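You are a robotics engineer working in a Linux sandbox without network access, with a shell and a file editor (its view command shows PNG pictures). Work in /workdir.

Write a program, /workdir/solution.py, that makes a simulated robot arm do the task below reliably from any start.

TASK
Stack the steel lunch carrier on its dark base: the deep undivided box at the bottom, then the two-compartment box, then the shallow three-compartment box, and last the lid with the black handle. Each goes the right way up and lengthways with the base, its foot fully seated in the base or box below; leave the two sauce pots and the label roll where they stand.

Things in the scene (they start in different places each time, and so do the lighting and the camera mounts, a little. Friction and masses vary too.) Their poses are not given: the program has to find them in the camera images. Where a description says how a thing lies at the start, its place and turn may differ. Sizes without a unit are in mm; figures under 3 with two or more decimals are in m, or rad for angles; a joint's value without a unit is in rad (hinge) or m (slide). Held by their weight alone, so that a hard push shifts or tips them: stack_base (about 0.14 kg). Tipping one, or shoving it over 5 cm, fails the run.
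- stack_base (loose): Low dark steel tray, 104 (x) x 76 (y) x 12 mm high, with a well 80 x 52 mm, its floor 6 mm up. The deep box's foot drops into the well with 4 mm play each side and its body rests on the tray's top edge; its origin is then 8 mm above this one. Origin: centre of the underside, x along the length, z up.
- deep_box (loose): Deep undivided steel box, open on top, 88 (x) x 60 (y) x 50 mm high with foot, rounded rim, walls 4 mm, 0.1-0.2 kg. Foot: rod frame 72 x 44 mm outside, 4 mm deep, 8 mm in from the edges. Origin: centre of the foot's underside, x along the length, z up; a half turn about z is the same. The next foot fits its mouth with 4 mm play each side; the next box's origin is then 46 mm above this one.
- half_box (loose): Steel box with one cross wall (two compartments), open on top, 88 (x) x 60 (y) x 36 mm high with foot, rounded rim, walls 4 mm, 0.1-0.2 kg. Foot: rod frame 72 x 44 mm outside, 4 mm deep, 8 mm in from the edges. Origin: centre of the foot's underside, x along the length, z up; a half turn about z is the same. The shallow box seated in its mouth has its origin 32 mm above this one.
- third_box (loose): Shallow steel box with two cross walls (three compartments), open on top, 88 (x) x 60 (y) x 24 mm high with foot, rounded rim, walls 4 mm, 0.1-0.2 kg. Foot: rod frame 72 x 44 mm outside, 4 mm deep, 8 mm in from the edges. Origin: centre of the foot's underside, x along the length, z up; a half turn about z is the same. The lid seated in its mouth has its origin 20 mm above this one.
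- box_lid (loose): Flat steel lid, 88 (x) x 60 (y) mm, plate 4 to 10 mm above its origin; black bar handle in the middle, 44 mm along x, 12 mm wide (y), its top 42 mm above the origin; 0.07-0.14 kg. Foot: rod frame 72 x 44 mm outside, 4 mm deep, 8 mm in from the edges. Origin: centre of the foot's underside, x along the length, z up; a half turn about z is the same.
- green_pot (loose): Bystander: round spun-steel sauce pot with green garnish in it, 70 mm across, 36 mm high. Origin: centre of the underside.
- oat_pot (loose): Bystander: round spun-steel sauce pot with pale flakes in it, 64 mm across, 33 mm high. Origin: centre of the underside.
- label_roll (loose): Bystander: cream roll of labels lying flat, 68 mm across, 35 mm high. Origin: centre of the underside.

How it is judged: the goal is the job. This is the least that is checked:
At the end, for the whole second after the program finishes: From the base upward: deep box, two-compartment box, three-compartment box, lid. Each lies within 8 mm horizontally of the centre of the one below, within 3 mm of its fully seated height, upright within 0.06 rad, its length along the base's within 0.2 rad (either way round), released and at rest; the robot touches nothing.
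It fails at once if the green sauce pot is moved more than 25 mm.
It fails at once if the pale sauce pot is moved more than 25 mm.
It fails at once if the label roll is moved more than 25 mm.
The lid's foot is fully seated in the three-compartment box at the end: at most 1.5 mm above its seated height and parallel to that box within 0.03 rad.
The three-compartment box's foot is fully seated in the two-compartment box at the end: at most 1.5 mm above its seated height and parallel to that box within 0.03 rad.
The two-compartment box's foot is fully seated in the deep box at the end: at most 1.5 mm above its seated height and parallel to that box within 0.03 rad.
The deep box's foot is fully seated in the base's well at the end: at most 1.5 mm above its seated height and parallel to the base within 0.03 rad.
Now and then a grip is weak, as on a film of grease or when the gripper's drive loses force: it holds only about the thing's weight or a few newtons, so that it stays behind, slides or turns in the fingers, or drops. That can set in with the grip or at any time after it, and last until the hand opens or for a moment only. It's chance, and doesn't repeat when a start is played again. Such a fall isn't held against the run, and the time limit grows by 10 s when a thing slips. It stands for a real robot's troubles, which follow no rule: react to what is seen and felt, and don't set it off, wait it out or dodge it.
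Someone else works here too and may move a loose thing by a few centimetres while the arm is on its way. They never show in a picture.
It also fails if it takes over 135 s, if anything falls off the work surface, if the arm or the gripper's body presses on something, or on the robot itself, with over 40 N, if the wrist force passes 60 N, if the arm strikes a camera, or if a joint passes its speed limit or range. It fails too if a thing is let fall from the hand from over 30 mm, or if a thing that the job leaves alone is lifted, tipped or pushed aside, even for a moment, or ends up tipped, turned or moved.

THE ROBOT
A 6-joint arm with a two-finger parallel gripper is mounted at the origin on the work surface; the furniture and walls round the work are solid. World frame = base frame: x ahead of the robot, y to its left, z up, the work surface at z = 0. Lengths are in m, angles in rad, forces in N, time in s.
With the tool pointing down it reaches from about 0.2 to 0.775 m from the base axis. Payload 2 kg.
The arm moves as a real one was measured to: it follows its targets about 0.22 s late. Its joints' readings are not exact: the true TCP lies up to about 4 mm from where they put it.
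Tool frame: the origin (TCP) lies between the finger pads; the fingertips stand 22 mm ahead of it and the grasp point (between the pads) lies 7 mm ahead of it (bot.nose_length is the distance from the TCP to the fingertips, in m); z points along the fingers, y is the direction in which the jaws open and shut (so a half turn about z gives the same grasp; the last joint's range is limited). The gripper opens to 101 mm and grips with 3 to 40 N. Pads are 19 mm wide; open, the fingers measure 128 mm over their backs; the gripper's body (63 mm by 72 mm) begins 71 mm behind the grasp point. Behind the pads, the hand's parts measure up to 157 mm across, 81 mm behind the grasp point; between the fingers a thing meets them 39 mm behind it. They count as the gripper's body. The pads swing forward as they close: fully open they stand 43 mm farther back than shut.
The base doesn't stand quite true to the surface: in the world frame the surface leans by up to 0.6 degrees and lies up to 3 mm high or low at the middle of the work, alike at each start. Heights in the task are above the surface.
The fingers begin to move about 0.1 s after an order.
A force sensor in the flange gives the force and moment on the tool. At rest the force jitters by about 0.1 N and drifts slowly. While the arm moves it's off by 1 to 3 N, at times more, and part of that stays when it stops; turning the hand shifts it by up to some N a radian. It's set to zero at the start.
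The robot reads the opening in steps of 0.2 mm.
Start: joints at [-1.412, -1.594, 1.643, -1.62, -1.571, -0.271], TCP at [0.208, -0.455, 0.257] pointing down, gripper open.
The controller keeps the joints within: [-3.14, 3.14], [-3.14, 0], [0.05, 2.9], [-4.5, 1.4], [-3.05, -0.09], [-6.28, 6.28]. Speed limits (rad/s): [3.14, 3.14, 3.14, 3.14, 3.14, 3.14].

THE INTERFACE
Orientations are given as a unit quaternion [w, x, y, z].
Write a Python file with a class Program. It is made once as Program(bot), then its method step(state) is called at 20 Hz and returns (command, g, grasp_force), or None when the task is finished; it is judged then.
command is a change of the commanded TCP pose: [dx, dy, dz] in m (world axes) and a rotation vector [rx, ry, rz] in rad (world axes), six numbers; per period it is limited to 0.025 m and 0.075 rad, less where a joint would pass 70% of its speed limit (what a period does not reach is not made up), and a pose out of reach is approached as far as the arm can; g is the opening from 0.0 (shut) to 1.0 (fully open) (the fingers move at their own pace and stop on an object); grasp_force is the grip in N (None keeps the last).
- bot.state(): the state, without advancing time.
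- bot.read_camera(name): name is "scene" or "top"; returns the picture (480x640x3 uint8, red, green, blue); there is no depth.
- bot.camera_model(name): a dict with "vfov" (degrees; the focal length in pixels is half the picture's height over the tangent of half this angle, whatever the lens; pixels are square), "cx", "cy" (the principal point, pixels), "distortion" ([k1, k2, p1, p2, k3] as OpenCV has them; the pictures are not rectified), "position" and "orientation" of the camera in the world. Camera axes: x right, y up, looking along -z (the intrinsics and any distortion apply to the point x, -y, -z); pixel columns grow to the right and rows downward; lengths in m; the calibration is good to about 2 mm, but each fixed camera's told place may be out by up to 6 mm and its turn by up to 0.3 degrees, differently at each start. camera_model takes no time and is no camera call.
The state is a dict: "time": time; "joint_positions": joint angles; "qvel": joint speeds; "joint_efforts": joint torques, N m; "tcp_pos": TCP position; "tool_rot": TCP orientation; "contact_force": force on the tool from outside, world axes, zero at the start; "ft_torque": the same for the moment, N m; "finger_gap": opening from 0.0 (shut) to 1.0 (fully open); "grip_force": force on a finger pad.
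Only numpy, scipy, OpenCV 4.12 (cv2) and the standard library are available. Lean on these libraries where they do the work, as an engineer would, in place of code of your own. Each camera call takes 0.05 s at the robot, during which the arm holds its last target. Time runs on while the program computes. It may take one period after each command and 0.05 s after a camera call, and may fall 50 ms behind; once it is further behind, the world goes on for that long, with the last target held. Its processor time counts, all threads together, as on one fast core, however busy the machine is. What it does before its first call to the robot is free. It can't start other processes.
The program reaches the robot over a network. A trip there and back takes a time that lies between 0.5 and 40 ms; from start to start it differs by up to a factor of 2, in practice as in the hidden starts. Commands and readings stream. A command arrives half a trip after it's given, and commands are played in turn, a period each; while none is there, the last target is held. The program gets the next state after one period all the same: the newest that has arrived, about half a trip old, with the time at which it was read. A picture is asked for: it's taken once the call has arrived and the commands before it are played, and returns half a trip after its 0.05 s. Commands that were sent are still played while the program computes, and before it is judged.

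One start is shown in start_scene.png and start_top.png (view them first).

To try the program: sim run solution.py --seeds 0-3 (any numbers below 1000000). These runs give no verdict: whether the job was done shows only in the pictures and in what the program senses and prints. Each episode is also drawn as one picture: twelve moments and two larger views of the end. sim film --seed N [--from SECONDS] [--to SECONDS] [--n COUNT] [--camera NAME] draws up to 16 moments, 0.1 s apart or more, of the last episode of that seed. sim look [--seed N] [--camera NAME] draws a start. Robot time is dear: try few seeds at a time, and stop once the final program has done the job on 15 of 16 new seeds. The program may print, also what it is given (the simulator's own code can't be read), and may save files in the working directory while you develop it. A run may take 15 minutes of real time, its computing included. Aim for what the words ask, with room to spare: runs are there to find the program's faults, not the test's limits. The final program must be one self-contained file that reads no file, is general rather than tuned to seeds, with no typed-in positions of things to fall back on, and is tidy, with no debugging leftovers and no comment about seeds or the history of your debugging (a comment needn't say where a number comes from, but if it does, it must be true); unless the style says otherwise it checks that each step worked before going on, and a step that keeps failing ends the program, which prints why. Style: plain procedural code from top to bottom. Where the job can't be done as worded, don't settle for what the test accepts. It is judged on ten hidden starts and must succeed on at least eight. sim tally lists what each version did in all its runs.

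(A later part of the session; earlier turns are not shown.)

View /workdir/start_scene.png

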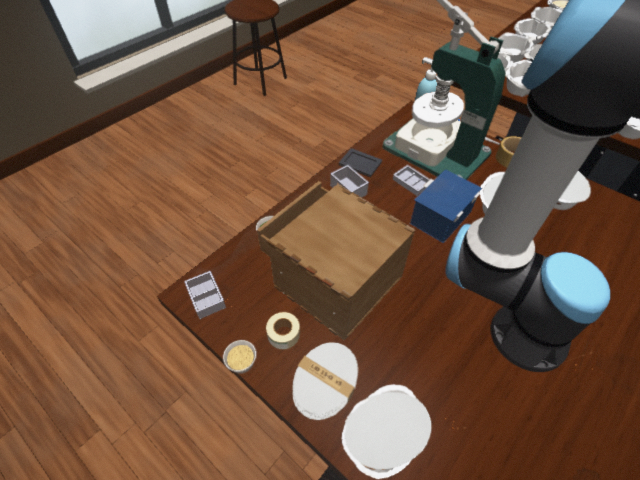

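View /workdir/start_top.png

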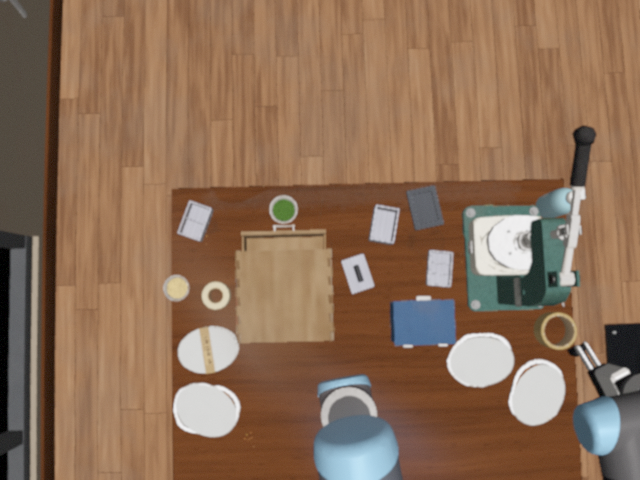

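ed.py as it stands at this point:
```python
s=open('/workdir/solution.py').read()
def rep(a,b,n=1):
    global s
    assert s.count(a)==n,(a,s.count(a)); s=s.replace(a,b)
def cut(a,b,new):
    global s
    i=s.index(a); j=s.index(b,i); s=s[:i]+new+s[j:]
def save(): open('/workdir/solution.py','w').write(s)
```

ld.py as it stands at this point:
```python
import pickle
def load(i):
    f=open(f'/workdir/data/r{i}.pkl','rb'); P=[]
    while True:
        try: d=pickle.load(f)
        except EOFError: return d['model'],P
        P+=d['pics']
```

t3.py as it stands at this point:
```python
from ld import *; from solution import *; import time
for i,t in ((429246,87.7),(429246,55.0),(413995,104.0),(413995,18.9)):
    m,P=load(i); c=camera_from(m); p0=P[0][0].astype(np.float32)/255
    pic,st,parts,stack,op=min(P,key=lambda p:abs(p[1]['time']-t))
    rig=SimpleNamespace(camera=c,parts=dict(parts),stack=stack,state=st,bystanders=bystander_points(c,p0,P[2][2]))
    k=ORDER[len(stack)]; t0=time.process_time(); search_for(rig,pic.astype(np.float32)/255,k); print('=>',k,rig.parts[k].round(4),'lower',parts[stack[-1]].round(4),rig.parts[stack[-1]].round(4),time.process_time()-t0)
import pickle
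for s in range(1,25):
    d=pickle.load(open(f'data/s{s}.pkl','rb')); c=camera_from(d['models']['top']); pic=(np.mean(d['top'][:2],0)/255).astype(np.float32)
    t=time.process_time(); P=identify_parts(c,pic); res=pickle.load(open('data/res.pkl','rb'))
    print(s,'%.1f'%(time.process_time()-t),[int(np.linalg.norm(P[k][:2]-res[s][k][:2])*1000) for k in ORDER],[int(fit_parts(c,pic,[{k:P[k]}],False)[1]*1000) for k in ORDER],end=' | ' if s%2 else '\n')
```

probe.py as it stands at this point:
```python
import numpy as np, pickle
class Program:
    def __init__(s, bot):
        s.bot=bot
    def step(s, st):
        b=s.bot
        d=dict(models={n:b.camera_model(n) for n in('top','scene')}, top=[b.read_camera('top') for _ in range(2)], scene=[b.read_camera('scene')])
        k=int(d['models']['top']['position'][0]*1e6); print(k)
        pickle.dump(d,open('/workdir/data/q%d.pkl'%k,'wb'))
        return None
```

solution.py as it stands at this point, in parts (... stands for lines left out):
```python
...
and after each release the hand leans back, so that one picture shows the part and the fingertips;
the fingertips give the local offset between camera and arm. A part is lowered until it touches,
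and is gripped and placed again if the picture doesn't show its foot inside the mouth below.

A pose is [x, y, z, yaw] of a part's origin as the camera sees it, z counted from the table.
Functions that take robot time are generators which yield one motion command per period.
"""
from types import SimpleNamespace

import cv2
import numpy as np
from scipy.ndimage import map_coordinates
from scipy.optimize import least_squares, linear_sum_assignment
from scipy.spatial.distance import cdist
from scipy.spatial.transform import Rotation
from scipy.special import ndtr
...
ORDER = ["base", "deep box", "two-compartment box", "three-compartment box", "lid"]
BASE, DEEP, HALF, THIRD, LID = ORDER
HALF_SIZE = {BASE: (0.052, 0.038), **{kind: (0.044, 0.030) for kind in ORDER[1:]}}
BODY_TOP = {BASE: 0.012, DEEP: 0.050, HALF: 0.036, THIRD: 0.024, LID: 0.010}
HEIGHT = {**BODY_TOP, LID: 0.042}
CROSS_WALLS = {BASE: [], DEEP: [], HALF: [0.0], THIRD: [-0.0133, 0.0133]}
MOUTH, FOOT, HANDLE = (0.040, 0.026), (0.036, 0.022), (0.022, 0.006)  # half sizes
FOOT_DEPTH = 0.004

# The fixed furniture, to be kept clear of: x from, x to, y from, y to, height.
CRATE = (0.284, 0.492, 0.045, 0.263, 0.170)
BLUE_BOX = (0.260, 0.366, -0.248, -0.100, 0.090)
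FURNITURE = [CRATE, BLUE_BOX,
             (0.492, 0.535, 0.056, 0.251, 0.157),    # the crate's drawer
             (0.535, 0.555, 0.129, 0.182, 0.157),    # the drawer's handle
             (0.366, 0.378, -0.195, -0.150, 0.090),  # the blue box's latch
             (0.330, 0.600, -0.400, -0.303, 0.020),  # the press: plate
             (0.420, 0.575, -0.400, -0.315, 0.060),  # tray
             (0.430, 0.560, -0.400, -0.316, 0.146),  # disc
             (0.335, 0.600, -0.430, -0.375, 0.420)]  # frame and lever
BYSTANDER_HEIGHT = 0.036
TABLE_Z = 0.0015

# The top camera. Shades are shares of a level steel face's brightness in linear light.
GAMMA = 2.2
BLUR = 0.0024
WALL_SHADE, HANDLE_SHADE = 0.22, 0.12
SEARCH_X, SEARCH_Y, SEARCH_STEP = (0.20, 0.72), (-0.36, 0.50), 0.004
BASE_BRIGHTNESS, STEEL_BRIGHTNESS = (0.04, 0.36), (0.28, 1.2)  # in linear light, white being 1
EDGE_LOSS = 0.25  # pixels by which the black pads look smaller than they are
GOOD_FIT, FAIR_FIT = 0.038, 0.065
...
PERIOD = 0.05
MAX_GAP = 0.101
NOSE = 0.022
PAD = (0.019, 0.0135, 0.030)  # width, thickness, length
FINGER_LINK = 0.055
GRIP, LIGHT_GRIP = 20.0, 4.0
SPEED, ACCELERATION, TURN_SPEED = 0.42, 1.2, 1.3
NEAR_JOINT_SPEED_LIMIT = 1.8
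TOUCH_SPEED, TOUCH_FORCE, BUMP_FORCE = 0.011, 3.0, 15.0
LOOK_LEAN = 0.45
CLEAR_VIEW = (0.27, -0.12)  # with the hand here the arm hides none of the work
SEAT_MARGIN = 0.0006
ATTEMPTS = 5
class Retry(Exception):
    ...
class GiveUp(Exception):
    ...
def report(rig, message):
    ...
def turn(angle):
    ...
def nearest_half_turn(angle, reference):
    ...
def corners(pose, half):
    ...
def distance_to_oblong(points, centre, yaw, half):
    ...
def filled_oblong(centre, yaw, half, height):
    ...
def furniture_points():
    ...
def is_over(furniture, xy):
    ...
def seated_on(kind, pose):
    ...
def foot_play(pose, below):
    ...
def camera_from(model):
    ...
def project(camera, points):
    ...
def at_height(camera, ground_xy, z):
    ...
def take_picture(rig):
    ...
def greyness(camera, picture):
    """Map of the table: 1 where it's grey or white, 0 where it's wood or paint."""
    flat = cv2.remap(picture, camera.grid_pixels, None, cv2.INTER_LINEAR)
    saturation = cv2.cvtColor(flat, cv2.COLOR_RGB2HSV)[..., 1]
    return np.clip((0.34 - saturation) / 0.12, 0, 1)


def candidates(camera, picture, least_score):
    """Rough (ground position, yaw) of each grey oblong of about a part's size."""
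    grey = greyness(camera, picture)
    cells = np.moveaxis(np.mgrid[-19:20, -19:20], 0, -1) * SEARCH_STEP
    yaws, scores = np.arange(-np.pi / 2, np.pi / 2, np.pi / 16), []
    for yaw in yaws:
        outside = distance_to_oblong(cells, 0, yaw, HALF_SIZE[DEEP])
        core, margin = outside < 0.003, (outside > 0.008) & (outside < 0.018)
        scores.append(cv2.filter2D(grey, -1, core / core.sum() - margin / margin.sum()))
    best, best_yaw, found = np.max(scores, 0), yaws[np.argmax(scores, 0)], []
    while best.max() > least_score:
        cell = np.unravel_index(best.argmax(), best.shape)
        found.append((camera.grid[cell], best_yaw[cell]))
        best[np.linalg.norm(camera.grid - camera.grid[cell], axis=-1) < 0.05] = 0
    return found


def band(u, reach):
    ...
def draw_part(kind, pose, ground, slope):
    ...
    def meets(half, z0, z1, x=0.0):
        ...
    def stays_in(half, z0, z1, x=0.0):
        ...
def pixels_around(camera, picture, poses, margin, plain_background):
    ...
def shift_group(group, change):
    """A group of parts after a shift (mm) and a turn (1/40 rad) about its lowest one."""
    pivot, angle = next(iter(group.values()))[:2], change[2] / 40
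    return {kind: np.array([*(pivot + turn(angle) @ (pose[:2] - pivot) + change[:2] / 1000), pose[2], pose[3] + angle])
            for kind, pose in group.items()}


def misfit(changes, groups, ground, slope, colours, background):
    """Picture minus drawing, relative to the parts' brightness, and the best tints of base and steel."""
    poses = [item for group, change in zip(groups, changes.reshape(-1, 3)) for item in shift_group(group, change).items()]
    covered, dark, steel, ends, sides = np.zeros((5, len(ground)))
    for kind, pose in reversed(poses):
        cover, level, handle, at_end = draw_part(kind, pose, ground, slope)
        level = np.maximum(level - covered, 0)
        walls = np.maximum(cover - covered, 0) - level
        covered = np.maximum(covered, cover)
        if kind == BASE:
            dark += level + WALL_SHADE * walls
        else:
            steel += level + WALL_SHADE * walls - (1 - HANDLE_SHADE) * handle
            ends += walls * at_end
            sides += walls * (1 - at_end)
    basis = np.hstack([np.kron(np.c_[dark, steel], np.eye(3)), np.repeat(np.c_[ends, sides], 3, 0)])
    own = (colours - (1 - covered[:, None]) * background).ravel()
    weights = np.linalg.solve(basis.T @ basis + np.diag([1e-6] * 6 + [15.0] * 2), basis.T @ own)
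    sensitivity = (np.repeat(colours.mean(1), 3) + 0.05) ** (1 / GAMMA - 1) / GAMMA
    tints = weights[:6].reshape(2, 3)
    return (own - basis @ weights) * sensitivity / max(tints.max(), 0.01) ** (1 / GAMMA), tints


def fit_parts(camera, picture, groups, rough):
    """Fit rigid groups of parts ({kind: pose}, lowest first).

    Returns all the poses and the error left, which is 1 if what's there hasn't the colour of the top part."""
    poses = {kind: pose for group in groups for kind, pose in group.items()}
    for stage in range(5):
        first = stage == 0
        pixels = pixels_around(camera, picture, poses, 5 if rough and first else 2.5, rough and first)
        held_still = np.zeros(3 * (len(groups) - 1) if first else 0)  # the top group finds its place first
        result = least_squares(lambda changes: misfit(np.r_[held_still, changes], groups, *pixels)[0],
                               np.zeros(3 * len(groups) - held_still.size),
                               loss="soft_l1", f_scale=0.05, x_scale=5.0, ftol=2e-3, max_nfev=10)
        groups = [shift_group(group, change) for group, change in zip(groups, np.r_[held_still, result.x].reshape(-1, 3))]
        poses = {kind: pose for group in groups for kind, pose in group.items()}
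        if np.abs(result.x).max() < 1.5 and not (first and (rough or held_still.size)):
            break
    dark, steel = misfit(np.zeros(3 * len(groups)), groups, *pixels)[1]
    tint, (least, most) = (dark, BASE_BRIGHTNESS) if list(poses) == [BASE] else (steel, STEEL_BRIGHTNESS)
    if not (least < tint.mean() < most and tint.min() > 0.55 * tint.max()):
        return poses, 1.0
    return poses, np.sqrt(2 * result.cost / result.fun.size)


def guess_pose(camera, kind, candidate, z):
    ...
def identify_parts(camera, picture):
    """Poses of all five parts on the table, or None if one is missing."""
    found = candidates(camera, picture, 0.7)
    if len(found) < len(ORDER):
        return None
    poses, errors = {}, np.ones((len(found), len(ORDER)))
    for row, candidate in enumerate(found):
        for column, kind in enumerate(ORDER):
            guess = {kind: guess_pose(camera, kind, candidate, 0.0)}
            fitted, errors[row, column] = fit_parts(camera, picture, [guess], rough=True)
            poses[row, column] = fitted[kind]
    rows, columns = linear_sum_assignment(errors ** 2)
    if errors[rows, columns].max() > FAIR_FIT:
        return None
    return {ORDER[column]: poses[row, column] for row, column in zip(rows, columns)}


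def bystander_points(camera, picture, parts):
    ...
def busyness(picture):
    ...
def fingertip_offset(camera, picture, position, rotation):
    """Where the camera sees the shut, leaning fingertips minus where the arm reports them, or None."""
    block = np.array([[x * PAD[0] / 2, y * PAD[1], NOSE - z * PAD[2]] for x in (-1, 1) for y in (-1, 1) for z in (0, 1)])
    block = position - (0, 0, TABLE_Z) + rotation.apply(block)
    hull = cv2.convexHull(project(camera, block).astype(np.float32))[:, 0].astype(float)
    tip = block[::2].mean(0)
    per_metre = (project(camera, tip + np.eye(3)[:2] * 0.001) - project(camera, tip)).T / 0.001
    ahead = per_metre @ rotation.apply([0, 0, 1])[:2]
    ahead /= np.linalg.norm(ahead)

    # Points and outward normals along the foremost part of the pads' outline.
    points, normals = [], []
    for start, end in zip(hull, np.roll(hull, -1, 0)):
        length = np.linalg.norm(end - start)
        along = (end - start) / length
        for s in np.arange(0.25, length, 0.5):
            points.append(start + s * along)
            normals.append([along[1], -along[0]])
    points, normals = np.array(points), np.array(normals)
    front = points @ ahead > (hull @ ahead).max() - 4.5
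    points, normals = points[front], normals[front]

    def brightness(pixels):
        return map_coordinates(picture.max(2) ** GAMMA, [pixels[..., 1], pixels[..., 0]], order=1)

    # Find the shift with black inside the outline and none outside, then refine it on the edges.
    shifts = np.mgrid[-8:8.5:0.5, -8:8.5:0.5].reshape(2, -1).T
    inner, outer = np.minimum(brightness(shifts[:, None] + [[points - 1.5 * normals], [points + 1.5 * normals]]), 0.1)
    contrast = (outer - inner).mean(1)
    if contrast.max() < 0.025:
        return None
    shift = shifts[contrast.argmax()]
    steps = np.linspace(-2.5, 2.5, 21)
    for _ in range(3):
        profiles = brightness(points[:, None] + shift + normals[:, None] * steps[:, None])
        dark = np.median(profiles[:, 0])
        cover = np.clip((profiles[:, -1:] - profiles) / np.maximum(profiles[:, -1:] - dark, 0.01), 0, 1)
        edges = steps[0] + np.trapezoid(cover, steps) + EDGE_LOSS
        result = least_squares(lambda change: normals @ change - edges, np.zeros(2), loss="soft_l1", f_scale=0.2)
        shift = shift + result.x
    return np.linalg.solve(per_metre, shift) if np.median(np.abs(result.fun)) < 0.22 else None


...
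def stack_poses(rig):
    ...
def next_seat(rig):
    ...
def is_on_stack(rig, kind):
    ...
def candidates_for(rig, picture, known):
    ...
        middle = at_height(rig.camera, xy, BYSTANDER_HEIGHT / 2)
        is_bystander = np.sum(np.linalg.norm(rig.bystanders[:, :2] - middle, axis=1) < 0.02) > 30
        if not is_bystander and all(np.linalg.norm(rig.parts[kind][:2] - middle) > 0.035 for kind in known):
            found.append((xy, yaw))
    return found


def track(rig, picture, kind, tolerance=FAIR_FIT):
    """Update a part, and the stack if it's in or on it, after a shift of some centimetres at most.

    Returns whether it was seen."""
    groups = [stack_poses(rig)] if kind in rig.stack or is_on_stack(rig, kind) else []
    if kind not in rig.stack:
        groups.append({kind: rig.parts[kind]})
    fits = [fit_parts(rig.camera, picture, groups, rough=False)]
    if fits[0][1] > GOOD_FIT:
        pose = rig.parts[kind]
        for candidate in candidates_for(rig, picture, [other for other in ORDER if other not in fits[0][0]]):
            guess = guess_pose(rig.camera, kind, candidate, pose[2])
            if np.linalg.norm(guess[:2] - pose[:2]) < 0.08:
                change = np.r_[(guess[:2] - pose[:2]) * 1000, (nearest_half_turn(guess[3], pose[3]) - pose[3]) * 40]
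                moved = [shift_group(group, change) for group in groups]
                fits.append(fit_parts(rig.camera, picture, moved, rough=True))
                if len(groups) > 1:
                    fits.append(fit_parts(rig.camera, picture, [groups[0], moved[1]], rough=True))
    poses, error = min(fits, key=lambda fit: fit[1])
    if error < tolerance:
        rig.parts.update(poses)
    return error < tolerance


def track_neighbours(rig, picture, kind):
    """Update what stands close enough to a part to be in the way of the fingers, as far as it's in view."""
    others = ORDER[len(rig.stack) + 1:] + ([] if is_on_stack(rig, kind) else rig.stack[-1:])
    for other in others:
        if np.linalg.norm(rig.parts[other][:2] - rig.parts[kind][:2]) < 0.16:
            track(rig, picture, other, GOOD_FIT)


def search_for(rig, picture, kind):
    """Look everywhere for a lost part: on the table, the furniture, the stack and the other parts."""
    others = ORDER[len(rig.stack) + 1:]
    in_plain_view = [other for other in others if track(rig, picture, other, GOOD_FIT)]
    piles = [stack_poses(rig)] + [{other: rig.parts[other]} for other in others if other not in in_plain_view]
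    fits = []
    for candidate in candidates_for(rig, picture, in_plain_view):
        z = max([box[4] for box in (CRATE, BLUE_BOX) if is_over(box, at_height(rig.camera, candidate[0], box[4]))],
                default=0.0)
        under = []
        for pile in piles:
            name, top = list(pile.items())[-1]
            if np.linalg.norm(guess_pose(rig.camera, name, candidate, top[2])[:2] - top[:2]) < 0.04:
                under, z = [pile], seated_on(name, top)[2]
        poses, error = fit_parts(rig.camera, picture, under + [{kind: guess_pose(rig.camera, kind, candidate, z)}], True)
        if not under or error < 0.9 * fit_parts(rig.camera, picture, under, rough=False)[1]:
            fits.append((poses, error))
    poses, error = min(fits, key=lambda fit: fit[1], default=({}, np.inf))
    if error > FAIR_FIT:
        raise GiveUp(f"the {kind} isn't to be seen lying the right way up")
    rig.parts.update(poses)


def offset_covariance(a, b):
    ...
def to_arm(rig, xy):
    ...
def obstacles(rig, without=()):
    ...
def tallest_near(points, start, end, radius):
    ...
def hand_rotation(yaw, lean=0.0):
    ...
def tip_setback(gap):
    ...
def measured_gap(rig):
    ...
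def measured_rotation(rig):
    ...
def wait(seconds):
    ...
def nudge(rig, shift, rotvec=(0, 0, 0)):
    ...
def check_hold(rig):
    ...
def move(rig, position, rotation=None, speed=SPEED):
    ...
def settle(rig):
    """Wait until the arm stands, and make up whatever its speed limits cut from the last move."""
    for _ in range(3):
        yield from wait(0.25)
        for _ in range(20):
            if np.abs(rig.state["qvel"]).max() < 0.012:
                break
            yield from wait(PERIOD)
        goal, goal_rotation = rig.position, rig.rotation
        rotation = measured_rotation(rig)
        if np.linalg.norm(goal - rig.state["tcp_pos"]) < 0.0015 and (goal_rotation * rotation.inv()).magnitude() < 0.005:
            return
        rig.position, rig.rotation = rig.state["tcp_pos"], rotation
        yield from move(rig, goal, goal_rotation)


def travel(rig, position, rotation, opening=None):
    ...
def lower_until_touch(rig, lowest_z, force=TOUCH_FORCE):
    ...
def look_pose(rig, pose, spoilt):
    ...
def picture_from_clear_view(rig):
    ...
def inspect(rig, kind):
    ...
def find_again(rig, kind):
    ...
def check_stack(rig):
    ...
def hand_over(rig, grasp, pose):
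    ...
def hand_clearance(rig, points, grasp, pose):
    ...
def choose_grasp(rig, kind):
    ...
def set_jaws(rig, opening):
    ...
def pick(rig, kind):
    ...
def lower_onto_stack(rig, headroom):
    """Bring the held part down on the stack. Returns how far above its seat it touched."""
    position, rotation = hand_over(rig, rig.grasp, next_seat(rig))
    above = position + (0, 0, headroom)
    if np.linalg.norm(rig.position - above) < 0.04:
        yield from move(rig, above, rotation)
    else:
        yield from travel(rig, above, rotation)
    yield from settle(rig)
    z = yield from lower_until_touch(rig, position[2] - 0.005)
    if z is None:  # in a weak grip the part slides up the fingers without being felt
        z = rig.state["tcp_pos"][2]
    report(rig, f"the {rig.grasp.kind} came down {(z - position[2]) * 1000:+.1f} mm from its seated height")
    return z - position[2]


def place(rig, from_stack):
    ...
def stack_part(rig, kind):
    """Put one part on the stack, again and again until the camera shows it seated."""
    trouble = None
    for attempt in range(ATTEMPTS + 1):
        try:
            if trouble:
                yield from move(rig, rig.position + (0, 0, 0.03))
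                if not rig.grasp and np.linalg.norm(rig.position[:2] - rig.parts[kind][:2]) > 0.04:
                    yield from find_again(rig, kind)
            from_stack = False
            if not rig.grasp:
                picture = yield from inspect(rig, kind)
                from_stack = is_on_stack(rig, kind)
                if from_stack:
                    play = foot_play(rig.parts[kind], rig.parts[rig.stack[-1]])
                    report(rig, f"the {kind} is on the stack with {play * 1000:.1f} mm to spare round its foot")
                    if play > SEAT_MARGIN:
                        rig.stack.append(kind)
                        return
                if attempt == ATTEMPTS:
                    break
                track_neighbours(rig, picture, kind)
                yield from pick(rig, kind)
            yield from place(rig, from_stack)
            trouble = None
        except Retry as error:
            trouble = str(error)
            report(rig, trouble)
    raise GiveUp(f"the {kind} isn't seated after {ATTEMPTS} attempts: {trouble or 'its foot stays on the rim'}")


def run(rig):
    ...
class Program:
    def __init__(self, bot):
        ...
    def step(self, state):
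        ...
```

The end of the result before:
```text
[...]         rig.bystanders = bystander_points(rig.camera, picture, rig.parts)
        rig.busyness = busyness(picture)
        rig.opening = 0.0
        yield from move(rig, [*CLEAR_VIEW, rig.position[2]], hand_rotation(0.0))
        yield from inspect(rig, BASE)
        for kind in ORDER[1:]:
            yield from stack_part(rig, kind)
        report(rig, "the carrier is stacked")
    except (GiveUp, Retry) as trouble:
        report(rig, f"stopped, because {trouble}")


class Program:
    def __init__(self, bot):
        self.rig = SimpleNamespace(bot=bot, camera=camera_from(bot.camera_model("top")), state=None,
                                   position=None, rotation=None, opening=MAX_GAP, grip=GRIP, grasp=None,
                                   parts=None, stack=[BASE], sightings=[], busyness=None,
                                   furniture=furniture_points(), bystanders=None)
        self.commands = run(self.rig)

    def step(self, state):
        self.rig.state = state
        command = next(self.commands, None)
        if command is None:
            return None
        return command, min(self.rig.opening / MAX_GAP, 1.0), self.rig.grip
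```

```bash
cd /workdir; python3 - <<'E'
from ed import *
rep('''    poses = [item for group, change in zip(groups, changes.reshape(-1, 3)) for item in shift_group(group, change).items()]
''','''    poses = [item for group in shift_groups(groups, changes) for item in group.items()]
''')
rep('''        groups = [shift_group(group, change) for group, change in zip(groups, np.r_[held_still, result.x].reshape(-1, 3))]
''','''        groups = shift_groups(groups, np.r_[held_still, result.x])
''')
rep('''def misfit(''','''def shift_groups(groups, changes):
    return [shift_group(group, change) for group, change in zip(groups, changes.reshape(-1, 3))]


def misfit(''')
rep('''    block = np.array([[x * PAD[0] / 2, y * PAD[1], NOSE - z * PAD[2]] for x in (-1, 1) for y in (-1, 1) for z in (0, 1)])
''','''    block = np.array([[x * PAD[0] / 2, y * PAD[1], NOSE - z * PAD[2]]
                      for x in (-1, 1) for y in (-1, 1) for z in (0, 1)])
''')
rep('''        poses, error = fit_parts(rig.camera, picture, under + [{kind: guess_pose(rig.camera, kind, candidate, z)}], True)
''','''        guess = {kind: guess_pose(rig.camera, kind, candidate, z)}
        poses, error = fit_parts(rig.camera, picture, under + [guess], rough=True)
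''')
rep('''        if np.linalg.norm(goal - rig.state["tcp_pos"]) < 0.0015 and (goal_rotation * rotation.inv()).magnitude() < 0.005:
''','''        angle = (goal_rotation * rotation.inv()).magnitude()
        if np.linalg.norm(goal - rig.state["tcp_pos"]) < 0.0015 and angle < 0.005:
''')
save()
E
cat > t4.py <<'E'
from ld import *; from solution import *; import time,sys
rng=np.random.default_rng(int(sys.argv[1])); bad=n=0
for i in map(int,sys.argv[1:]):
    m,P=load(i); c=camera_from(m); p0=P[0][0].astype(np.float32)/255; by=bystander_points(c,p0,P[2][2])
    for pic,st,parts,stack,op in P[2:]:
        if op==0: continue
        pic=pic.astype(np.float32)/255
        rig=SimpleNamespace(camera=c,parts=dict(parts),stack=stack,state=st,bystanders=by); k=stack[-1]
        if not track(rig,pic,k): print('not seen',i,st['time']); continue
        true=dict(rig.parts)
        for _ in range(3):
            a=rng.uniform(0,6.3); d=rng.uniform(8,45); rig.parts=dict(true); rig.parts.update(shift_group(stack_poses(rig),np.array([d*np.cos(a),d*np.sin(a),rng.uniform(-.25,.25)*40])))
            t=time.process_time(); ok=track(rig,pic,k); e=np.linalg.norm(rig.parts[k][:2]-true[k][:2])*1000; ey=abs(nearest_half_turn(rig.parts[k][3]-true[k][3],0)); n+=1
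            if not ok or e>1 or ey>.015: bad+=1; print(i,round(st['time']),k,'d %.0f'%d,ok,'err %.1f %.3f'%(e,ey),'%.1fs'%(time.process_time()-t))
print(bad,'of',n)
E
export OMP_NUM_THREADS=1 OPENBLAS_NUM_THREADS=1; python3 t4.py 433728 407514 & python3 t4.py 415379 432692 & python3 t4.py 407684 404327 & python3 t4.py 421482 409517; wait
```

```text
0 of 21
0 of 18
407684 59 two-compartment box d 34 False err 33.8 0.072 1.8s
407684 59 two-compartment box d 31 False err 30.9 0.114 1.8s
404327 56 two-compartment box d 23 False err 23.4 0.135 1.3s
3 of 18
415379 64 two-compartment box d 32 False err 32.4 0.005 1.9s
432692 68 two-compartment box d 44 False err 43.6 0.088 2.8s
432692 68 two-compartment box d 36 False err 35.8 0.240 2.5s
432692 80 two-compartment box d 39 False err 39.4 0.208 2.0s
4 of 24
```

```bash
cd /workdir; cat > t5.py <<'E'
from ld import *; from solution import *
for i,t in ((407684,59),(404327,56),(415379,64),(432692,68),(432692,101),(433728,81)):
    m,P=load(i); c=camera_from(m); pic,st,parts,stack,op=min(P,key=lambda p:abs(p[1]['time']-t)); pic=pic.astype(np.float32)/255; k=stack[-1]
    print(i,k,parts[k].round(3))
    for cand in candidates(c,pic,.3):
        g=guess_pose(c,k,cand,parts[k][2])
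        if np.linalg.norm(g[:2]-parts[k][:2])<.07:
            ch=np.r_[(g[:2]-parts[k][:2])*1000,(nearest_half_turn(g[3],parts[k][3])-parts[k][3])*40]
            p,e=fit_parts(c,pic,[shift_group({n:parts[n] for n in stack},ch)],True); print('   ',ch.round(1),(p[k]-parts[k]).round(3),e, len([1 for x in candidates(c,pic,.45) if (x[0]==cand[0]).all()]))
E
python3 t5.py
```

```text
407684 two-compartment box [0.569 0.358 0.054 0.277]
    [17.  -0.1 51.7] [-0.008  0.     0.     1.3  ] 0.10027641270645944 1
    [-28.5 -15.3  59.6] [-0.013 -0.003  0.     1.421] 0.09884118651823762 1
404327 two-compartment box [ 0.601 -0.01   0.054  0.274]
    [15.5  7.5 51.9] [-1.000e-03  0.000e+00  0.000e+00  1.089e+00] 0.10024551359514283 1
    [-30.   -7.6  51.9] [-0.007 -0.003  0.     1.249] 0.1009952183369461 1
415379 two-compartment box [ 0.569  0.301  0.054 -0.117]
    [ 13.8  -5.6 -58.2] [-8.000e-03  1.000e-03  0.000e+00 -1.247e+00] 0.09739434528472561 1
    [-35.5  -1.8 -58.2] [-1.200e-02  1.000e-03  0.000e+00 -1.483e+00] 0.09669474981144574 1
432692 two-compartment box [ 0.59  -0.106  0.054 -0.268]
    [ 15.9   1.8 -52.1] [-7.000e-03 -1.000e-03  0.000e+00 -1.226e+00] 0.09710729361725047 1
    [-29.6  16.9 -52.1] [-0.013  0.003  0.    -1.387] 0.0963794722664293 1
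432692 three-compartment box [ 0.59  -0.105  0.086 -0.268]
    [ 15.9   1.6 -52.1] [-0.001 -0.001  0.    -0.478] 0.07865616252030136 1
    [-28.6  16.4 -60. ] [-0.014  0.006  0.    -1.546] 0.09322548515012923 1
433728 three-compartment box [ 0.483 -0.252  0.086  0.083]
    [-5.9 24.3  4.6] [-0.     0.     0.     0.002] 0.019943577210284807 1
```

```bash
cd /workdir; python3 - <<'E'
from ed import *
cut("def track(","def track_neighbours",'''def displaced_starts(rig, picture, kind, groups):
    """Poses to start a fit from if a part, alone or with the stack, isn't quite where it was."""
    pose = rig.parts[kind]
    others = [other for other in ORDER if not any(other in group for group in groups)]
    guesses = [guess_pose(rig.camera, kind, candidate, pose[2]) for candidate in candidates_for(rig, picture, others)]
    guesses = [guess for guess in guesses if np.linalg.norm(guess[:2] - pose[:2]) < 0.08]
    for turned in (False, True):
        for guess in guesses:
            angle = nearest_half_turn(guess[3] - pose[3], 0.0) if turned else 0.0
            moved = [shift_group(group, np.r_[(guess[:2] - pose[:2]) * 1000, angle * 40]) for group in groups]
            if len(groups) > 1:
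                yield [groups[0], moved[1]]
            yield moved


def track(rig, picture, kind, tolerance=FAIR_FIT):
    """Update a part, and the stack if it's in or on it, after a shift of some centimetres at most.

    Returns whether it was seen."""
    groups = [stack_poses(rig)] if kind in rig.stack or is_on_stack(rig, kind) else []
    if kind not in rig.stack:
        groups.append({kind: rig.parts[kind]})
    poses, error = fit_parts(rig.camera, picture, groups, rough=False)
    if error > GOOD_FIT:
        for start in displaced_starts(rig, picture, kind, groups):
            poses, error = min((poses, error), fit_parts(rig.camera, picture, start, rough=True), key=itemgetter(1))
            if error < GOOD_FIT:
                break
    if error < tolerance:
        rig.parts.update(poses)
    return error < tolerance


''')
cut("    fits = []\n    for candidate in candidates_for(rig, picture, in_plain_view)","    if error > FAIR_FIT:\n        raise GiveUp",'''    starts = [(pile, seated_on(*list(pile.items())[-1])) for pile in piles]
    for candidate in candidates_for(rig, picture, in_plain_view):
        z = max([box[4] for box in (CRATE, BLUE_BOX) if is_over(box, at_height(rig.camera, candidate[0], box[4]))],
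                default=0.0)
        start = None, guess_pose(rig.camera, kind, candidate, z)
        for pile, seat in starts[:len(piles)]:
            guess = guess_pose(rig.camera, kind, candidate, seat[2])
            if np.linalg.norm(guess[:2] - seat[:2]) < 0.04:
                start = pile, guess
        starts.append(start)
    fits = []
    for pile, guess in starts:
        poses, error = fit_parts(rig.camera, picture, ([pile] if pile else []) + [{kind: guess}], rough=True)
        if not pile or error < 0.9 * fit_parts(rig.camera, picture, [pile], rough=False)[1]:
            fits.append((poses, error))
    poses, error = min(fits, key=itemgetter(1), default=({}, np.inf))
''')
rep("from types import","from operator import itemgetter\nfrom types import")
save()
E
export OMP_NUM_THREADS=1 OPENBLAS_NUM_THREADS=1; python3 t4.py 433728 407514 & python3 t4.py 415379 432692 & python3 t4.py 407684 404327 & python3 t4.py 421482 409517; wait; sed -i '/^import pickle/,$d' t3.py; python3 t3.py;  awk 'length>120{print FNR}' solution.py
```

```text
0 of 21
0 of 18
0 of 18
0 of 24
=> three-compartment box [ 0.5882 -0.058   0.086  -0.3887] lower [ 0.6038 -0.0645  0.054  -0.1376] [ 0.6031 -0.0641  0.054  -0.1365] 4.653181818
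=> two-compartment box [ 0.3099 -0.1745  0.09    1.2975] lower [ 0.6058 -0.0652  0.008  -0.1337] [ 0.6058 -0.0652  0.008  -0.1337] 1.7837522130000005
=> lid [ 0.5959 -0.0831  0.106  -0.0611] lower [ 0.5856 -0.0755  0.086  -0.3338] [ 0.586  -0.0764  0.086  -0.3401] 5.721306139000001
=> deep box [0.4042 0.1332 0.17   0.4965] lower [ 0.5898 -0.0802  0.     -0.3232] [ 0.5898 -0.0802  0.     -0.3232] 1.2705529120000012
```

```bash
cd /workdir; cat > summ.sh <<'E'
sed -e 's/two-compartment box/half/; s/three-compartment box/third/; s/ from its seated height//; s/ to spare round its foot/ play/; s/is on the stack with//; s/(forces smoothed.*limit)//' "$1"
E
sim run solution.py --seeds 100-103 > f1.txt; sh summ.sh f1.txt
```

```text
seed 100: ran (80.88 s, 3.42 s of it while the program computed)
  peaks : {'wrist_N': 16.8, 'joint_speed': 0.51}
  printed:
     22.9 s: the deep box came down +1.4 mm
     26.2 s: the deep box  2.7 mm play
     40.2 s: the half came down +0.4 mm
     43.5 s: the half  2.6 mm play
     57.6 s: the third came down +1.0 mm
     60.5 s: the third  2.9 mm play
     76.9 s: the lid came down +0.9 mm
     79.3 s: the lid  3.0 mm play
     79.3 s: the carrier is stacked
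seed 101: ran (91.82 s, 3.19 s of it while the program computed)
  peaks : {'wrist_N': 13.14, 'joint_speed': 0.68}
  printed:
     23.7 s: the deep box came down -0.1 mm
     27.4 s: the deep box  2.5 mm play
     44.5 s: the half came down -0.9 mm
     47.9 s: the half  3.3 mm play
     66.9 s: the third came down -0.6 mm
     70.9 s: the third  2.5 mm play
     87.3 s: the lid came down -0.4 mm
     90.2 s: the lid  3.0 mm play
     90.2 s: the carrier is stacked
seed 102: ran (90.14 s, 2.9 s of it while the program computed)
  peaks : {'wrist_N': 12.01, 'joint_speed': 0.5}; upsets: ['deep_box was moved 26 mm at 9.1 s']
  printed:
     25.0 s: the deep box came down -0.3 mm
     28.6 s: the deep box  3.0 mm play
     45.5 s: the half came down +0.2 mm
     48.9 s: the half  2.8 mm play
     65.4 s: the third came down +0.4 mm
     68.6 s: the third  3.1 mm play
     85.7 s: the lid came down -0.7 mm
     88.6 s: the lid  3.2 mm play
     88.6 s: the carrier is stacked
seed 103: ran (79.39 s, 2.21 s of it while the program computed)
  peaks : {'wrist_N': 14.36, 'joint_speed': 0.45}; upsets: ['deep_box was moved 18 mm at 3.6 s']
  printed:
     21.7 s: the deep box came down -0.3 mm
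     24.3 s: the deep box  2.3 mm play
     38.0 s: the half came down -0.8 mm
     40.5 s: the half  1.8 mm play
     55.4 s: the third came down +0.2 mm
     58.0 s: the third  3.6 mm play
     75.3 s: the lid came down -0.1 mm
     77.9 s: the lid  3.6 mm play
     77.9 s: the carrier is stacked
seed 100 drawn, picture: /workdir/pics/film_46_100.png
seed 101 drawn, picture: /workdir/pics/film_46_101.png
seed 102 drawn, picture: /workdir/pics/film_46_102.png
seed 103 drawn, picture: /workdir/pics/film_46_103.png
4 run
```

```bash
cd /workdir; sim run solution.py --seeds 104-107 > f2.txt; sh summ.sh f2.txt; sim run solution.py --seeds 108-111 > f3.txt; sh summ.sh f3.txt
```

```text
seed 104: ran (79.12 s, 3.51 s of it while the program computed)
  peaks : {'wrist_N': 13.8, 'joint_speed': 0.52}
  printed:
     19.6 s: the deep box came down -0.1 mm
     22.4 s: the deep box  2.8 mm play
     36.0 s: the half came down +0.6 mm
     38.5 s: the half  1.9 mm play
     56.4 s: the third came down +0.8 mm
     58.7 s: the third  2.5 mm play
     74.9 s: the lid came down -0.5 mm
     77.5 s: the lid  3.2 mm play
     77.5 s: the carrier is stacked
seed 105: ran (86.0 s, 3.44 s of it while the program computed)
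  peaks : {'wrist_N': 12.58, 'joint_speed': 0.52}; upsets: ['deep_box was moved 29 mm at 9.9 s']
  printed:
     24.2 s: the deep box came down +0.7 mm
     27.8 s: the deep box  3.2 mm play
     43.5 s: the half came down -0.4 mm
     47.0 s: the half  2.6 mm play
     63.1 s: the third came down -0.2 mm
     66.4 s: the third  3.6 mm play
     81.5 s: the lid came down -0.8 mm
     84.4 s: the lid  3.3 mm play
     84.4 s: the carrier is stacked
seed 106: ran (88.44 s, 3.12 s of it while the program computed)
  peaks : {'wrist_N': 11.58, 'joint_speed': 0.52}
  printed:
     24.3 s: the deep box came down +0.2 mm
     26.7 s: the deep box  2.6 mm play
     44.2 s: the half came down -0.4 mm
     47.6 s: the half  2.6 mm play
     63.8 s: the third came down +0.3 mm
     66.9 s: the third  3.0 mm play
     83.9 s: the lid came down -0.9 mm
     86.8 s: the lid  2.7 mm play
     86.8 s: the carrier is stacked
seed 107: ran (89.62 s, 2.51 s of it while the program computed)
  peaks : {'wrist_N': 14.16, 'joint_speed': 0.6}
  printed:
     24.0 s: the deep box came down +0.2 mm
     26.6 s: the deep box  2.3 mm play
     44.8 s: the half came down +0.1 mm
     47.2 s: the half  3.6 mm play
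     63.9 s: the third came down -0.2 mm
     66.4 s: the third  3.1 mm play
     84.9 s: the lid came down -1.2 mm
     88.0 s: the lid  3.1 mm play
     88.0 s: the carrier is stacked
seed 104 drawn, picture: /workdir/pics/film_50_104.png
seed 105 drawn, picture: /workdir/pics/film_50_105.png
seed 106 drawn, picture: /workdir/pics/film_50_106.png
seed 107 drawn, picture: /workdir/pics/film_50_107.png
4 run
seed 108: ran (78.49 s, 3.33 s of it while the program computed)
  peaks : {'wrist_N': 18.24, 'joint_speed': 0.46}; upsets: ['deep_box was moved 27 mm at 5.8 s']
  printed:
     21.4 s: the deep box came down +0.9 mm
     24.0 s: the deep box  3.1 mm play
     41.7 s: the half came down +1.0 mm
     44.2 s: the half  2.9 mm play
     56.8 s: the third came down -0.2 mm
     59.2 s: the third  3.4 mm play
     74.3 s: the lid came down +0.9 mm
     76.8 s: the lid  2.9 mm play
     76.8 s: the carrier is stacked
seed 109: ran (78.11 s, 3.42 s of it while the program computed)
  peaks : {'wrist_N': 18.49, 'joint_speed': 0.48}
  printed:
     23.8 s: the deep box came down +1.4 mm
     26.3 s: the deep box  2.4 mm play
     40.3 s: the half came down +0.4 mm
     42.7 s: the half  2.6 mm play
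     57.3 s: the third came down +0.8 mm
     59.5 s: the third  2.5 mm play
     74.1 s: the lid came down +0.8 mm
     76.5 s: the lid  2.3 mm play
     76.5 s: the carrier is stacked
seed 110: ran (3.36 s, 1.88 s of it while the program computed)
  peaks : {'wrist_N': 0.03, 'joint_speed': 0.0}
  printed:
      0.0 s: stopped, because not all five parts are to be seen
seed 111: ran (87.51 s, 3.0 s of it while the program computed)
  peaks : {'wrist_N': 15.39, 'joint_speed': 0.46}
  printed:
     22.1 s: the deep box came down -0.1 mm
     24.6 s: the deep box  2.7 mm play
     40.6 s: the half came down -0.1 mm
     43.0 s: the half  2.7 mm play
     60.6 s: the third came down +0.3 mm
     63.0 s: the third  3.2 mm play
     70.5 s: the lid slipped out of the fingers
     83.4 s: the lid came down -1.0 mm
     85.8 s: the lid  3.2 mm play
     85.8 s: the carrier is stacked
seed 108 drawn, picture: /workdir/pics/film_54_108.png
seed 109 drawn, picture: /workdir/pics/film_54_109.png
seed 111 drawn, picture: /workdir/pics/film_54_111.png
4 run
```

```bash
cd /workdir; sim run probe.py --seeds 110 | tail -3; f=$(ls -t data/q*.pkl | head -1); mv $f data/s110.pkl; cat > t6.py <<'E'
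from solution import *; import pickle
d=pickle.load(open('data/s110.pkl','rb')); c=camera_from(d['models']['top']); pic=(np.mean(d['top'],0)/255).astype(np.float32)
cv2.imwrite('a.png',np.vstack([cv2.resize(d['top'][0][160:330,160:500,::-1],(1360,680),interpolation=cv2.INTER_CUBIC),cv2.resize(np.uint8(greyness(c,pic)[::-1,::-1,None].repeat(3,2)*255),(1360,700))]))
for th in (.7,.6,.5): print(th,len(candidates(c,pic,th)))
for cand in candidates(c,pic,.5):
    print(cand[0].round(3),[round(fit_parts(c,pic,[{k:guess_pose(c,k,cand,0.)}],True)[1],3) for k in ORDER], pic[tuple(project(c,[*cand[0],0]).astype(int)[::-1])]**2.2)
E
python3 t6.py
```

View /workdir/a.png

```text
  printed:
    408981
1 run
0.7 6
0.6 7
0.5 8
[ 0.456 -0.064] [1.0, np.float64(0.029), np.float64(0.019), np.float64(0.027), np.float64(0.064)] [0.51139784 0.5387151  0.5054325 ]
[ 0.6   -0.028] [1.0, np.float64(0.019), np.float64(0.029), np.float64(0.042), np.float64(0.08)] [0.52647835 0.54799354 0.5054325 ]
[ 0.58  -0.164] [1.0, np.float64(0.053), np.float64(0.036), np.float64(0.021), np.float64(0.068)] [0.5387151  0.55110544 0.50841033]
[0.572 0.356] [np.float64(0.135), np.float64(0.118), np.float64(0.109), np.float64(0.104), np.float64(0.033)] [0.01266372 0.01226913 0.0134734 ]
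[0.256 0.32 ] [1.0, np.float64(0.064), np.float64(0.063), np.float64(0.058), np.float64(0.079)] [0.7154654  0.69408053 0.6186857 ]
[0.236 0.404] [1.0, np.float64(0.073), np.float64(0.071), np.float64(0.067), np.float64(0.087)] [0.71187663 0.69055074 0.61537075]
[ 0.452 -0.268] [np.float64(0.049), 1.0, 1.0, 1.0, 1.0] [0.1332085  0.12893681 0.12474094]
[ 0.56  -0.352] [1.0, np.float64(0.035), np.float64(0.043), np.float64(0.035), np.float64(0.066)] [0.5054325  0.4906859  0.40191236]
```

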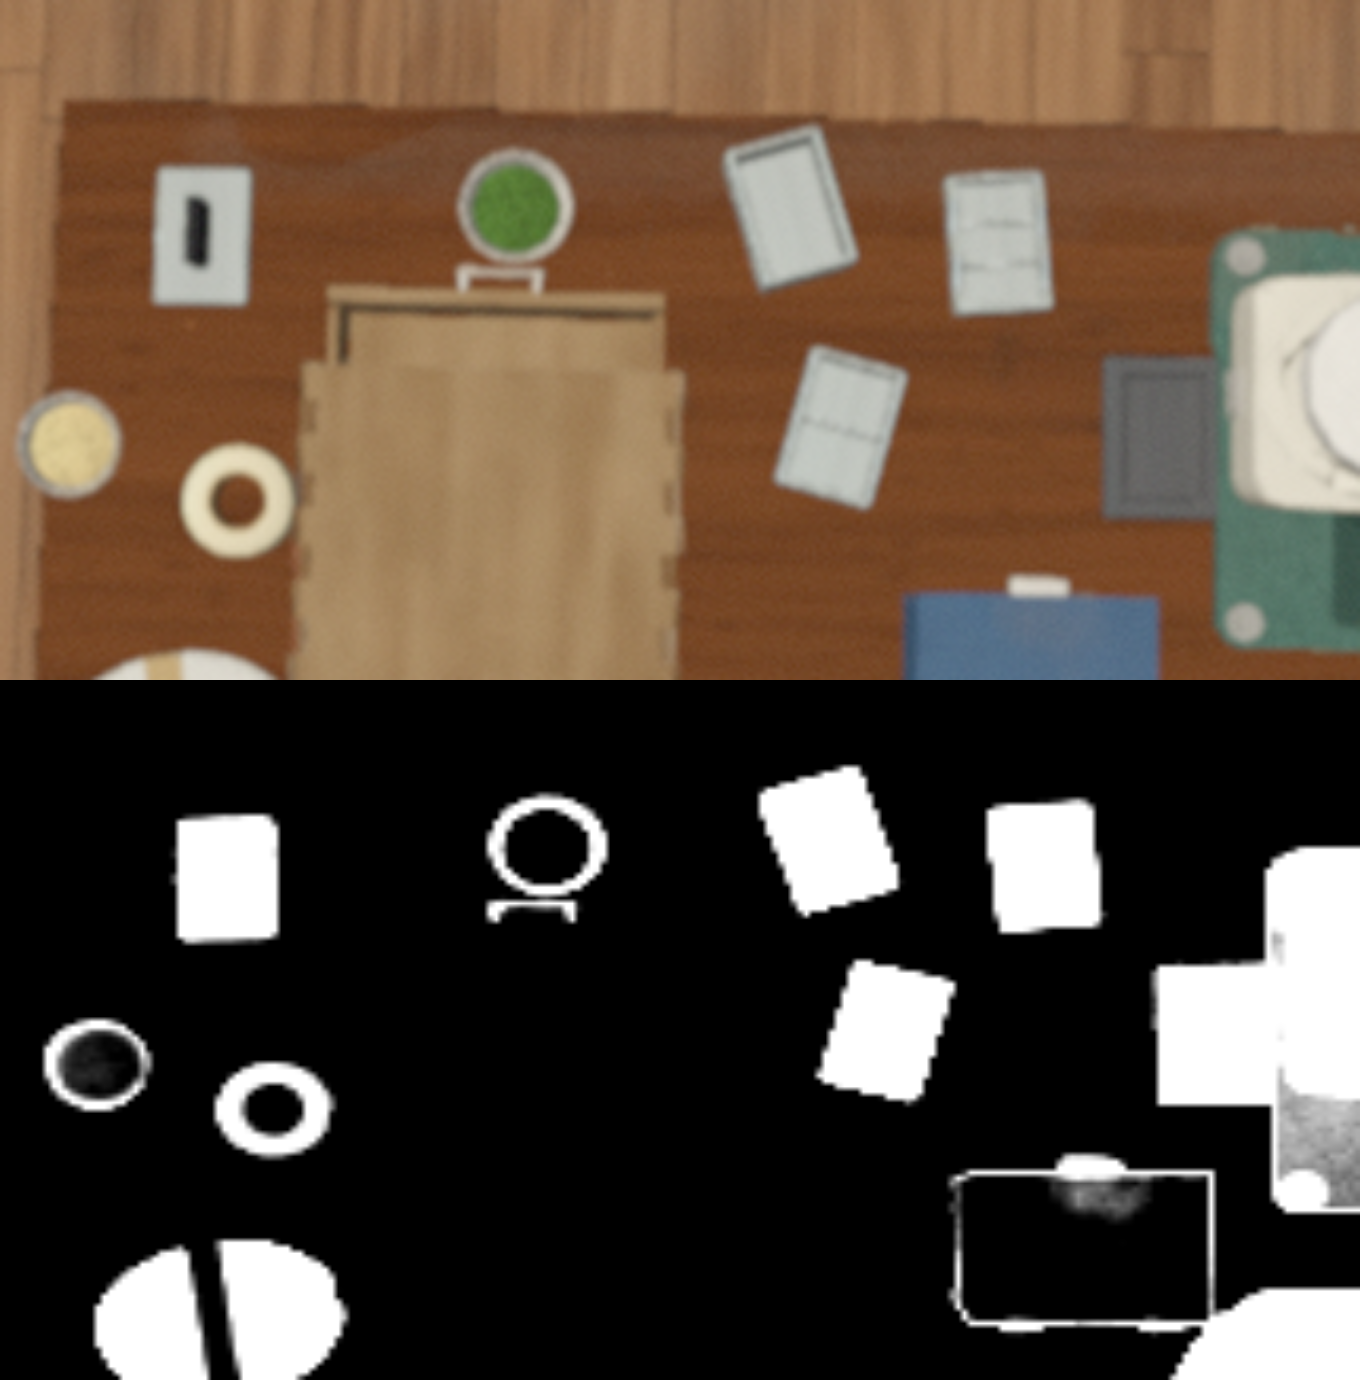

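```bash
cd /workdir; python3 - <<'E'
from ed import *
rep('''    return np.clip((0.34 - saturation) / 0.12, 0, 1)''','''    greenness = 2 * flat[..., 1] / (flat[..., 0] + flat[..., 2] + 0.05) - 1
    return np.clip(np.minimum((0.34 - saturation) / 0.12, (0.12 - greenness) / 0.06), 0, 1)''')
rep('''FURNITURE = [CRATE, BLUE_BOX,''','''PRESS_PLATE = (0.330, 0.600, -0.400, -0.303, 0.020)
FURNITURE = [CRATE, BLUE_BOX, PRESS_PLATE,''')
rep('''             (0.330, 0.600, -0.400, -0.303, 0.020),  # the press: plate
             (0.420, 0.575, -0.400, -0.315, 0.060),  # tray
             (0.430, 0.560, -0.400, -0.316, 0.146),  # disc
             (0.335, 0.600, -0.430, -0.375, 0.420)]  # frame and lever''','''             (0.420, 0.575, -0.400, -0.315, 0.060),  # the press's tray
             (0.430, 0.560, -0.400, -0.316, 0.146),  # the press's disc
             (0.335, 0.600, -0.430, -0.375, 0.420)]  # the press's frame and lever''')
rep('''        found.append((camera.grid[cell], best_yaw[cell]))
''','''        if not is_over(PRESS_PLATE, camera.grid[cell] + (0, 0.01)):
            found.append((camera.grid[cell], best_yaw[cell]))
''')
rep("candidates(camera, picture, 0.7)","candidates(camera, picture, 0.6)")
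save()
E
python3 t6.py; mkdir -p looks; for s in $(seq 300 379); do p=$(sim look --seed $s --camera top | sed 's/picture: //'); mv $p looks/$s.png; done
cat > t7.py <<'E'
from solution import *; import pickle,glob,itertools
from multiprocessing import Pool
d=pickle.load(open('data/s1.pkl','rb')); c=camera_from(d['models']['top']); ref=d['top'][0]
def one(f):
    if f.endswith('pkl'): e=pickle.load(open(f,'rb')); cc=camera_from(e['models']['top']); im=e['top'][0]
    else:
        im=cv2.imread(f)[...,::-1].copy(); cc=c; r=cv2.matchTemplate(im,ref[195:305,468:530],cv2.TM_CCOEFF_NORMED); x,y=cv2.minMaxLoc(r)[3]; im=np.roll(im,(195-y,468-x),(0,1))
    pic=im.astype(np.float32)/255; P=identify_parts(cc,pic)
    if P is None: return f,'NONE'
    E=np.array([[fit_parts(cc,pic,[{k:P[j]}],False)[1] for k in ORDER] for j in ORDER])
    cs=sorted(sum(E[1+i,1+p[i]]**2 for i in range(3)) for p in itertools.permutations(range(3)))
    th=max(t for t in (.6,.65,.7,.75,.8) if t==.6 or all(any(np.linalg.norm(x[0]-P[k][:2])<.03 for x in candidates(cc,pic,t)) for k in ORDER))
    rig=SimpleNamespace(parts=dict(P),stack=[BASE],furniture=furniture_points(),bystanders=bystander_points(cc,pic,P),sightings=[],camera=cc); cl=[]
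    for k in ORDER[1:]:
        try: cl.append(int(min(choose_grasp(rig,k).clearance,.099)*1000))
        except GiveUp: cl.append(-99)
        rig.parts[k]=next_seat(rig); rig.stack.append(k)
    return f,(np.diag(E)*1000).astype(int).tolist(),round(float(cs[1]/cs[0]),2),th,cl
R=Pool(4).map(one,sorted(glob.glob('data/s*.pkl'))+sorted(glob.glob('looks/*.png')))
for r in R:
    if r[1]=='NONE' or max(r[1])>36 or r[2]<1.5 or r[3]<.8 or min(r[4])<4: print(r)
print(len(R))
E
OMP_NUM_THREADS=1 OPENBLAS_NUM_THREADS=1 python3 t7.py
```

```text
0.7 7
0.6 7
0.5 7
[ 0.456 -0.064] [1.0, np.float64(0.029), np.float64(0.019), np.float64(0.027), np.float64(0.064)] [0.51139784 0.5387151  0.5054325 ]
[ 0.6   -0.028] [1.0, np.float64(0.019), np.float64(0.029), np.float64(0.042), np.float64(0.08)] [0.52647835 0.54799354 0.5054325 ]
[ 0.58  -0.164] [1.0, np.float64(0.053), np.float64(0.036), np.float64(0.021), np.float64(0.068)] [0.5387151  0.55110544 0.50841033]
[0.572 0.356] [np.float64(0.135), np.float64(0.118), np.float64(0.109), np.float64(0.104), np.float64(0.033)] [0.01266372 0.01226913 0.0134734 ]
[0.256 0.32 ] [1.0, np.float64(0.064), np.float64(0.063), np.float64(0.058), np.float64(0.079)] [0.7154654  0.69408053 0.6186857 ]
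[ 0.452 -0.268] [np.float64(0.049), 1.0, 1.0, 1.0, 1.0] [0.1332085  0.12893681 0.12474094]
[0.236 0.404] [1.0, np.float64(0.073), np.float64(0.071), np.float64(0.067), np.float64(0.087)] [0.71187663 0.69055074 0.61537075]
('data/s110.pkl', [49, 18, 18, 20, 32], 1.88, 0.75, [6, 6, 25, 10])
('looks/301.png', [34, 28, 31, 21, 37], 1.26, 0.75, [55, 54, 12, 8])
('looks/302.png', [40, 32, 23, 19, 32], 1.61, 0.8, [55, 49, 47, 46])
('looks/303.png', [18, 38, 24, 21, 18], 1.52, 0.8, [9, 27, 20, 52])
('looks/304.png', [31, 26, 23, 24, 28], 1.86, 0.7, [15, 18, 18, 24])
('looks/307.png', [24, 27, 24, 23, 34], 1.41, 0.8, [25, 28, 28, 45])
('looks/311.png', [29, 27, 29, 23, 34], 1.42, 0.8, [11, 19, 32, 33])
('looks/315.png', [19, 22, 20, 20, 22], 1.46, 0.8, [25, 46, 23, 79])
('looks/317.png', [19, 28, 20, 19, 26], 1.45, 0.8, [7, 96, 29, 52])
('looks/320.png', [26, 20, 21, 16, 15], 2.48, 0.75, [9, 18, 29, 37])
('looks/321.png', [28, 25, 25, 24, 44], 1.55, 0.8, [26, 28, 34, 55])
('looks/327.png', [34, 28, 27, 20, 37], 1.46, 0.8, [18, 30, 27, 47])
('looks/331.png', [25, 27, 22, 24, 41], 1.85, 0.8, [43, 32, 28, 39])
('looks/333.png', [26, 27, 25, 35, 33], 1.29, 0.8, [27, 11, 10, 29])
('looks/342.png', [24, 28, 30, 24, 35], 1.41, 0.8, [27, 16, 15, 43])
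('looks/343.png', [25, 21, 26, 21, 38], 1.45, 0.8, [19, 19, 19, 25])
('looks/346.png', [32, 22, 22, 22, 27], 1.6, 0.75, [20, 11, 20, 19])
('looks/355.png', [23, 21, 23, 17, 54], 1.66, 0.8, [29, 9, 15, -3])
('looks/365.png', [25, 28, 30, 25, 31], 1.45, 0.8, [11, 12, 11, 77])
('looks/366.png', [26, 25, 22, 24, 39], 1.5, 0.8, [14, 20, 20, 37])
('looks/367.png', [25, 16, 17, 15, 29], 2.88, 0.75, [14, 12, 35, 63])
('looks/368.png', [22, 22, 26, 15, 20], 1.9, 0.7, [16, 23, 23, 38])
('looks/370.png', [31, 36, 24, 25, 30], 1.32, 0.8, [7, 15, 18, 26])
('looks/378.png', [30, 28, 30, 27, 31], 1.17, 0.8, [31, 39, 34, 43])
105
```

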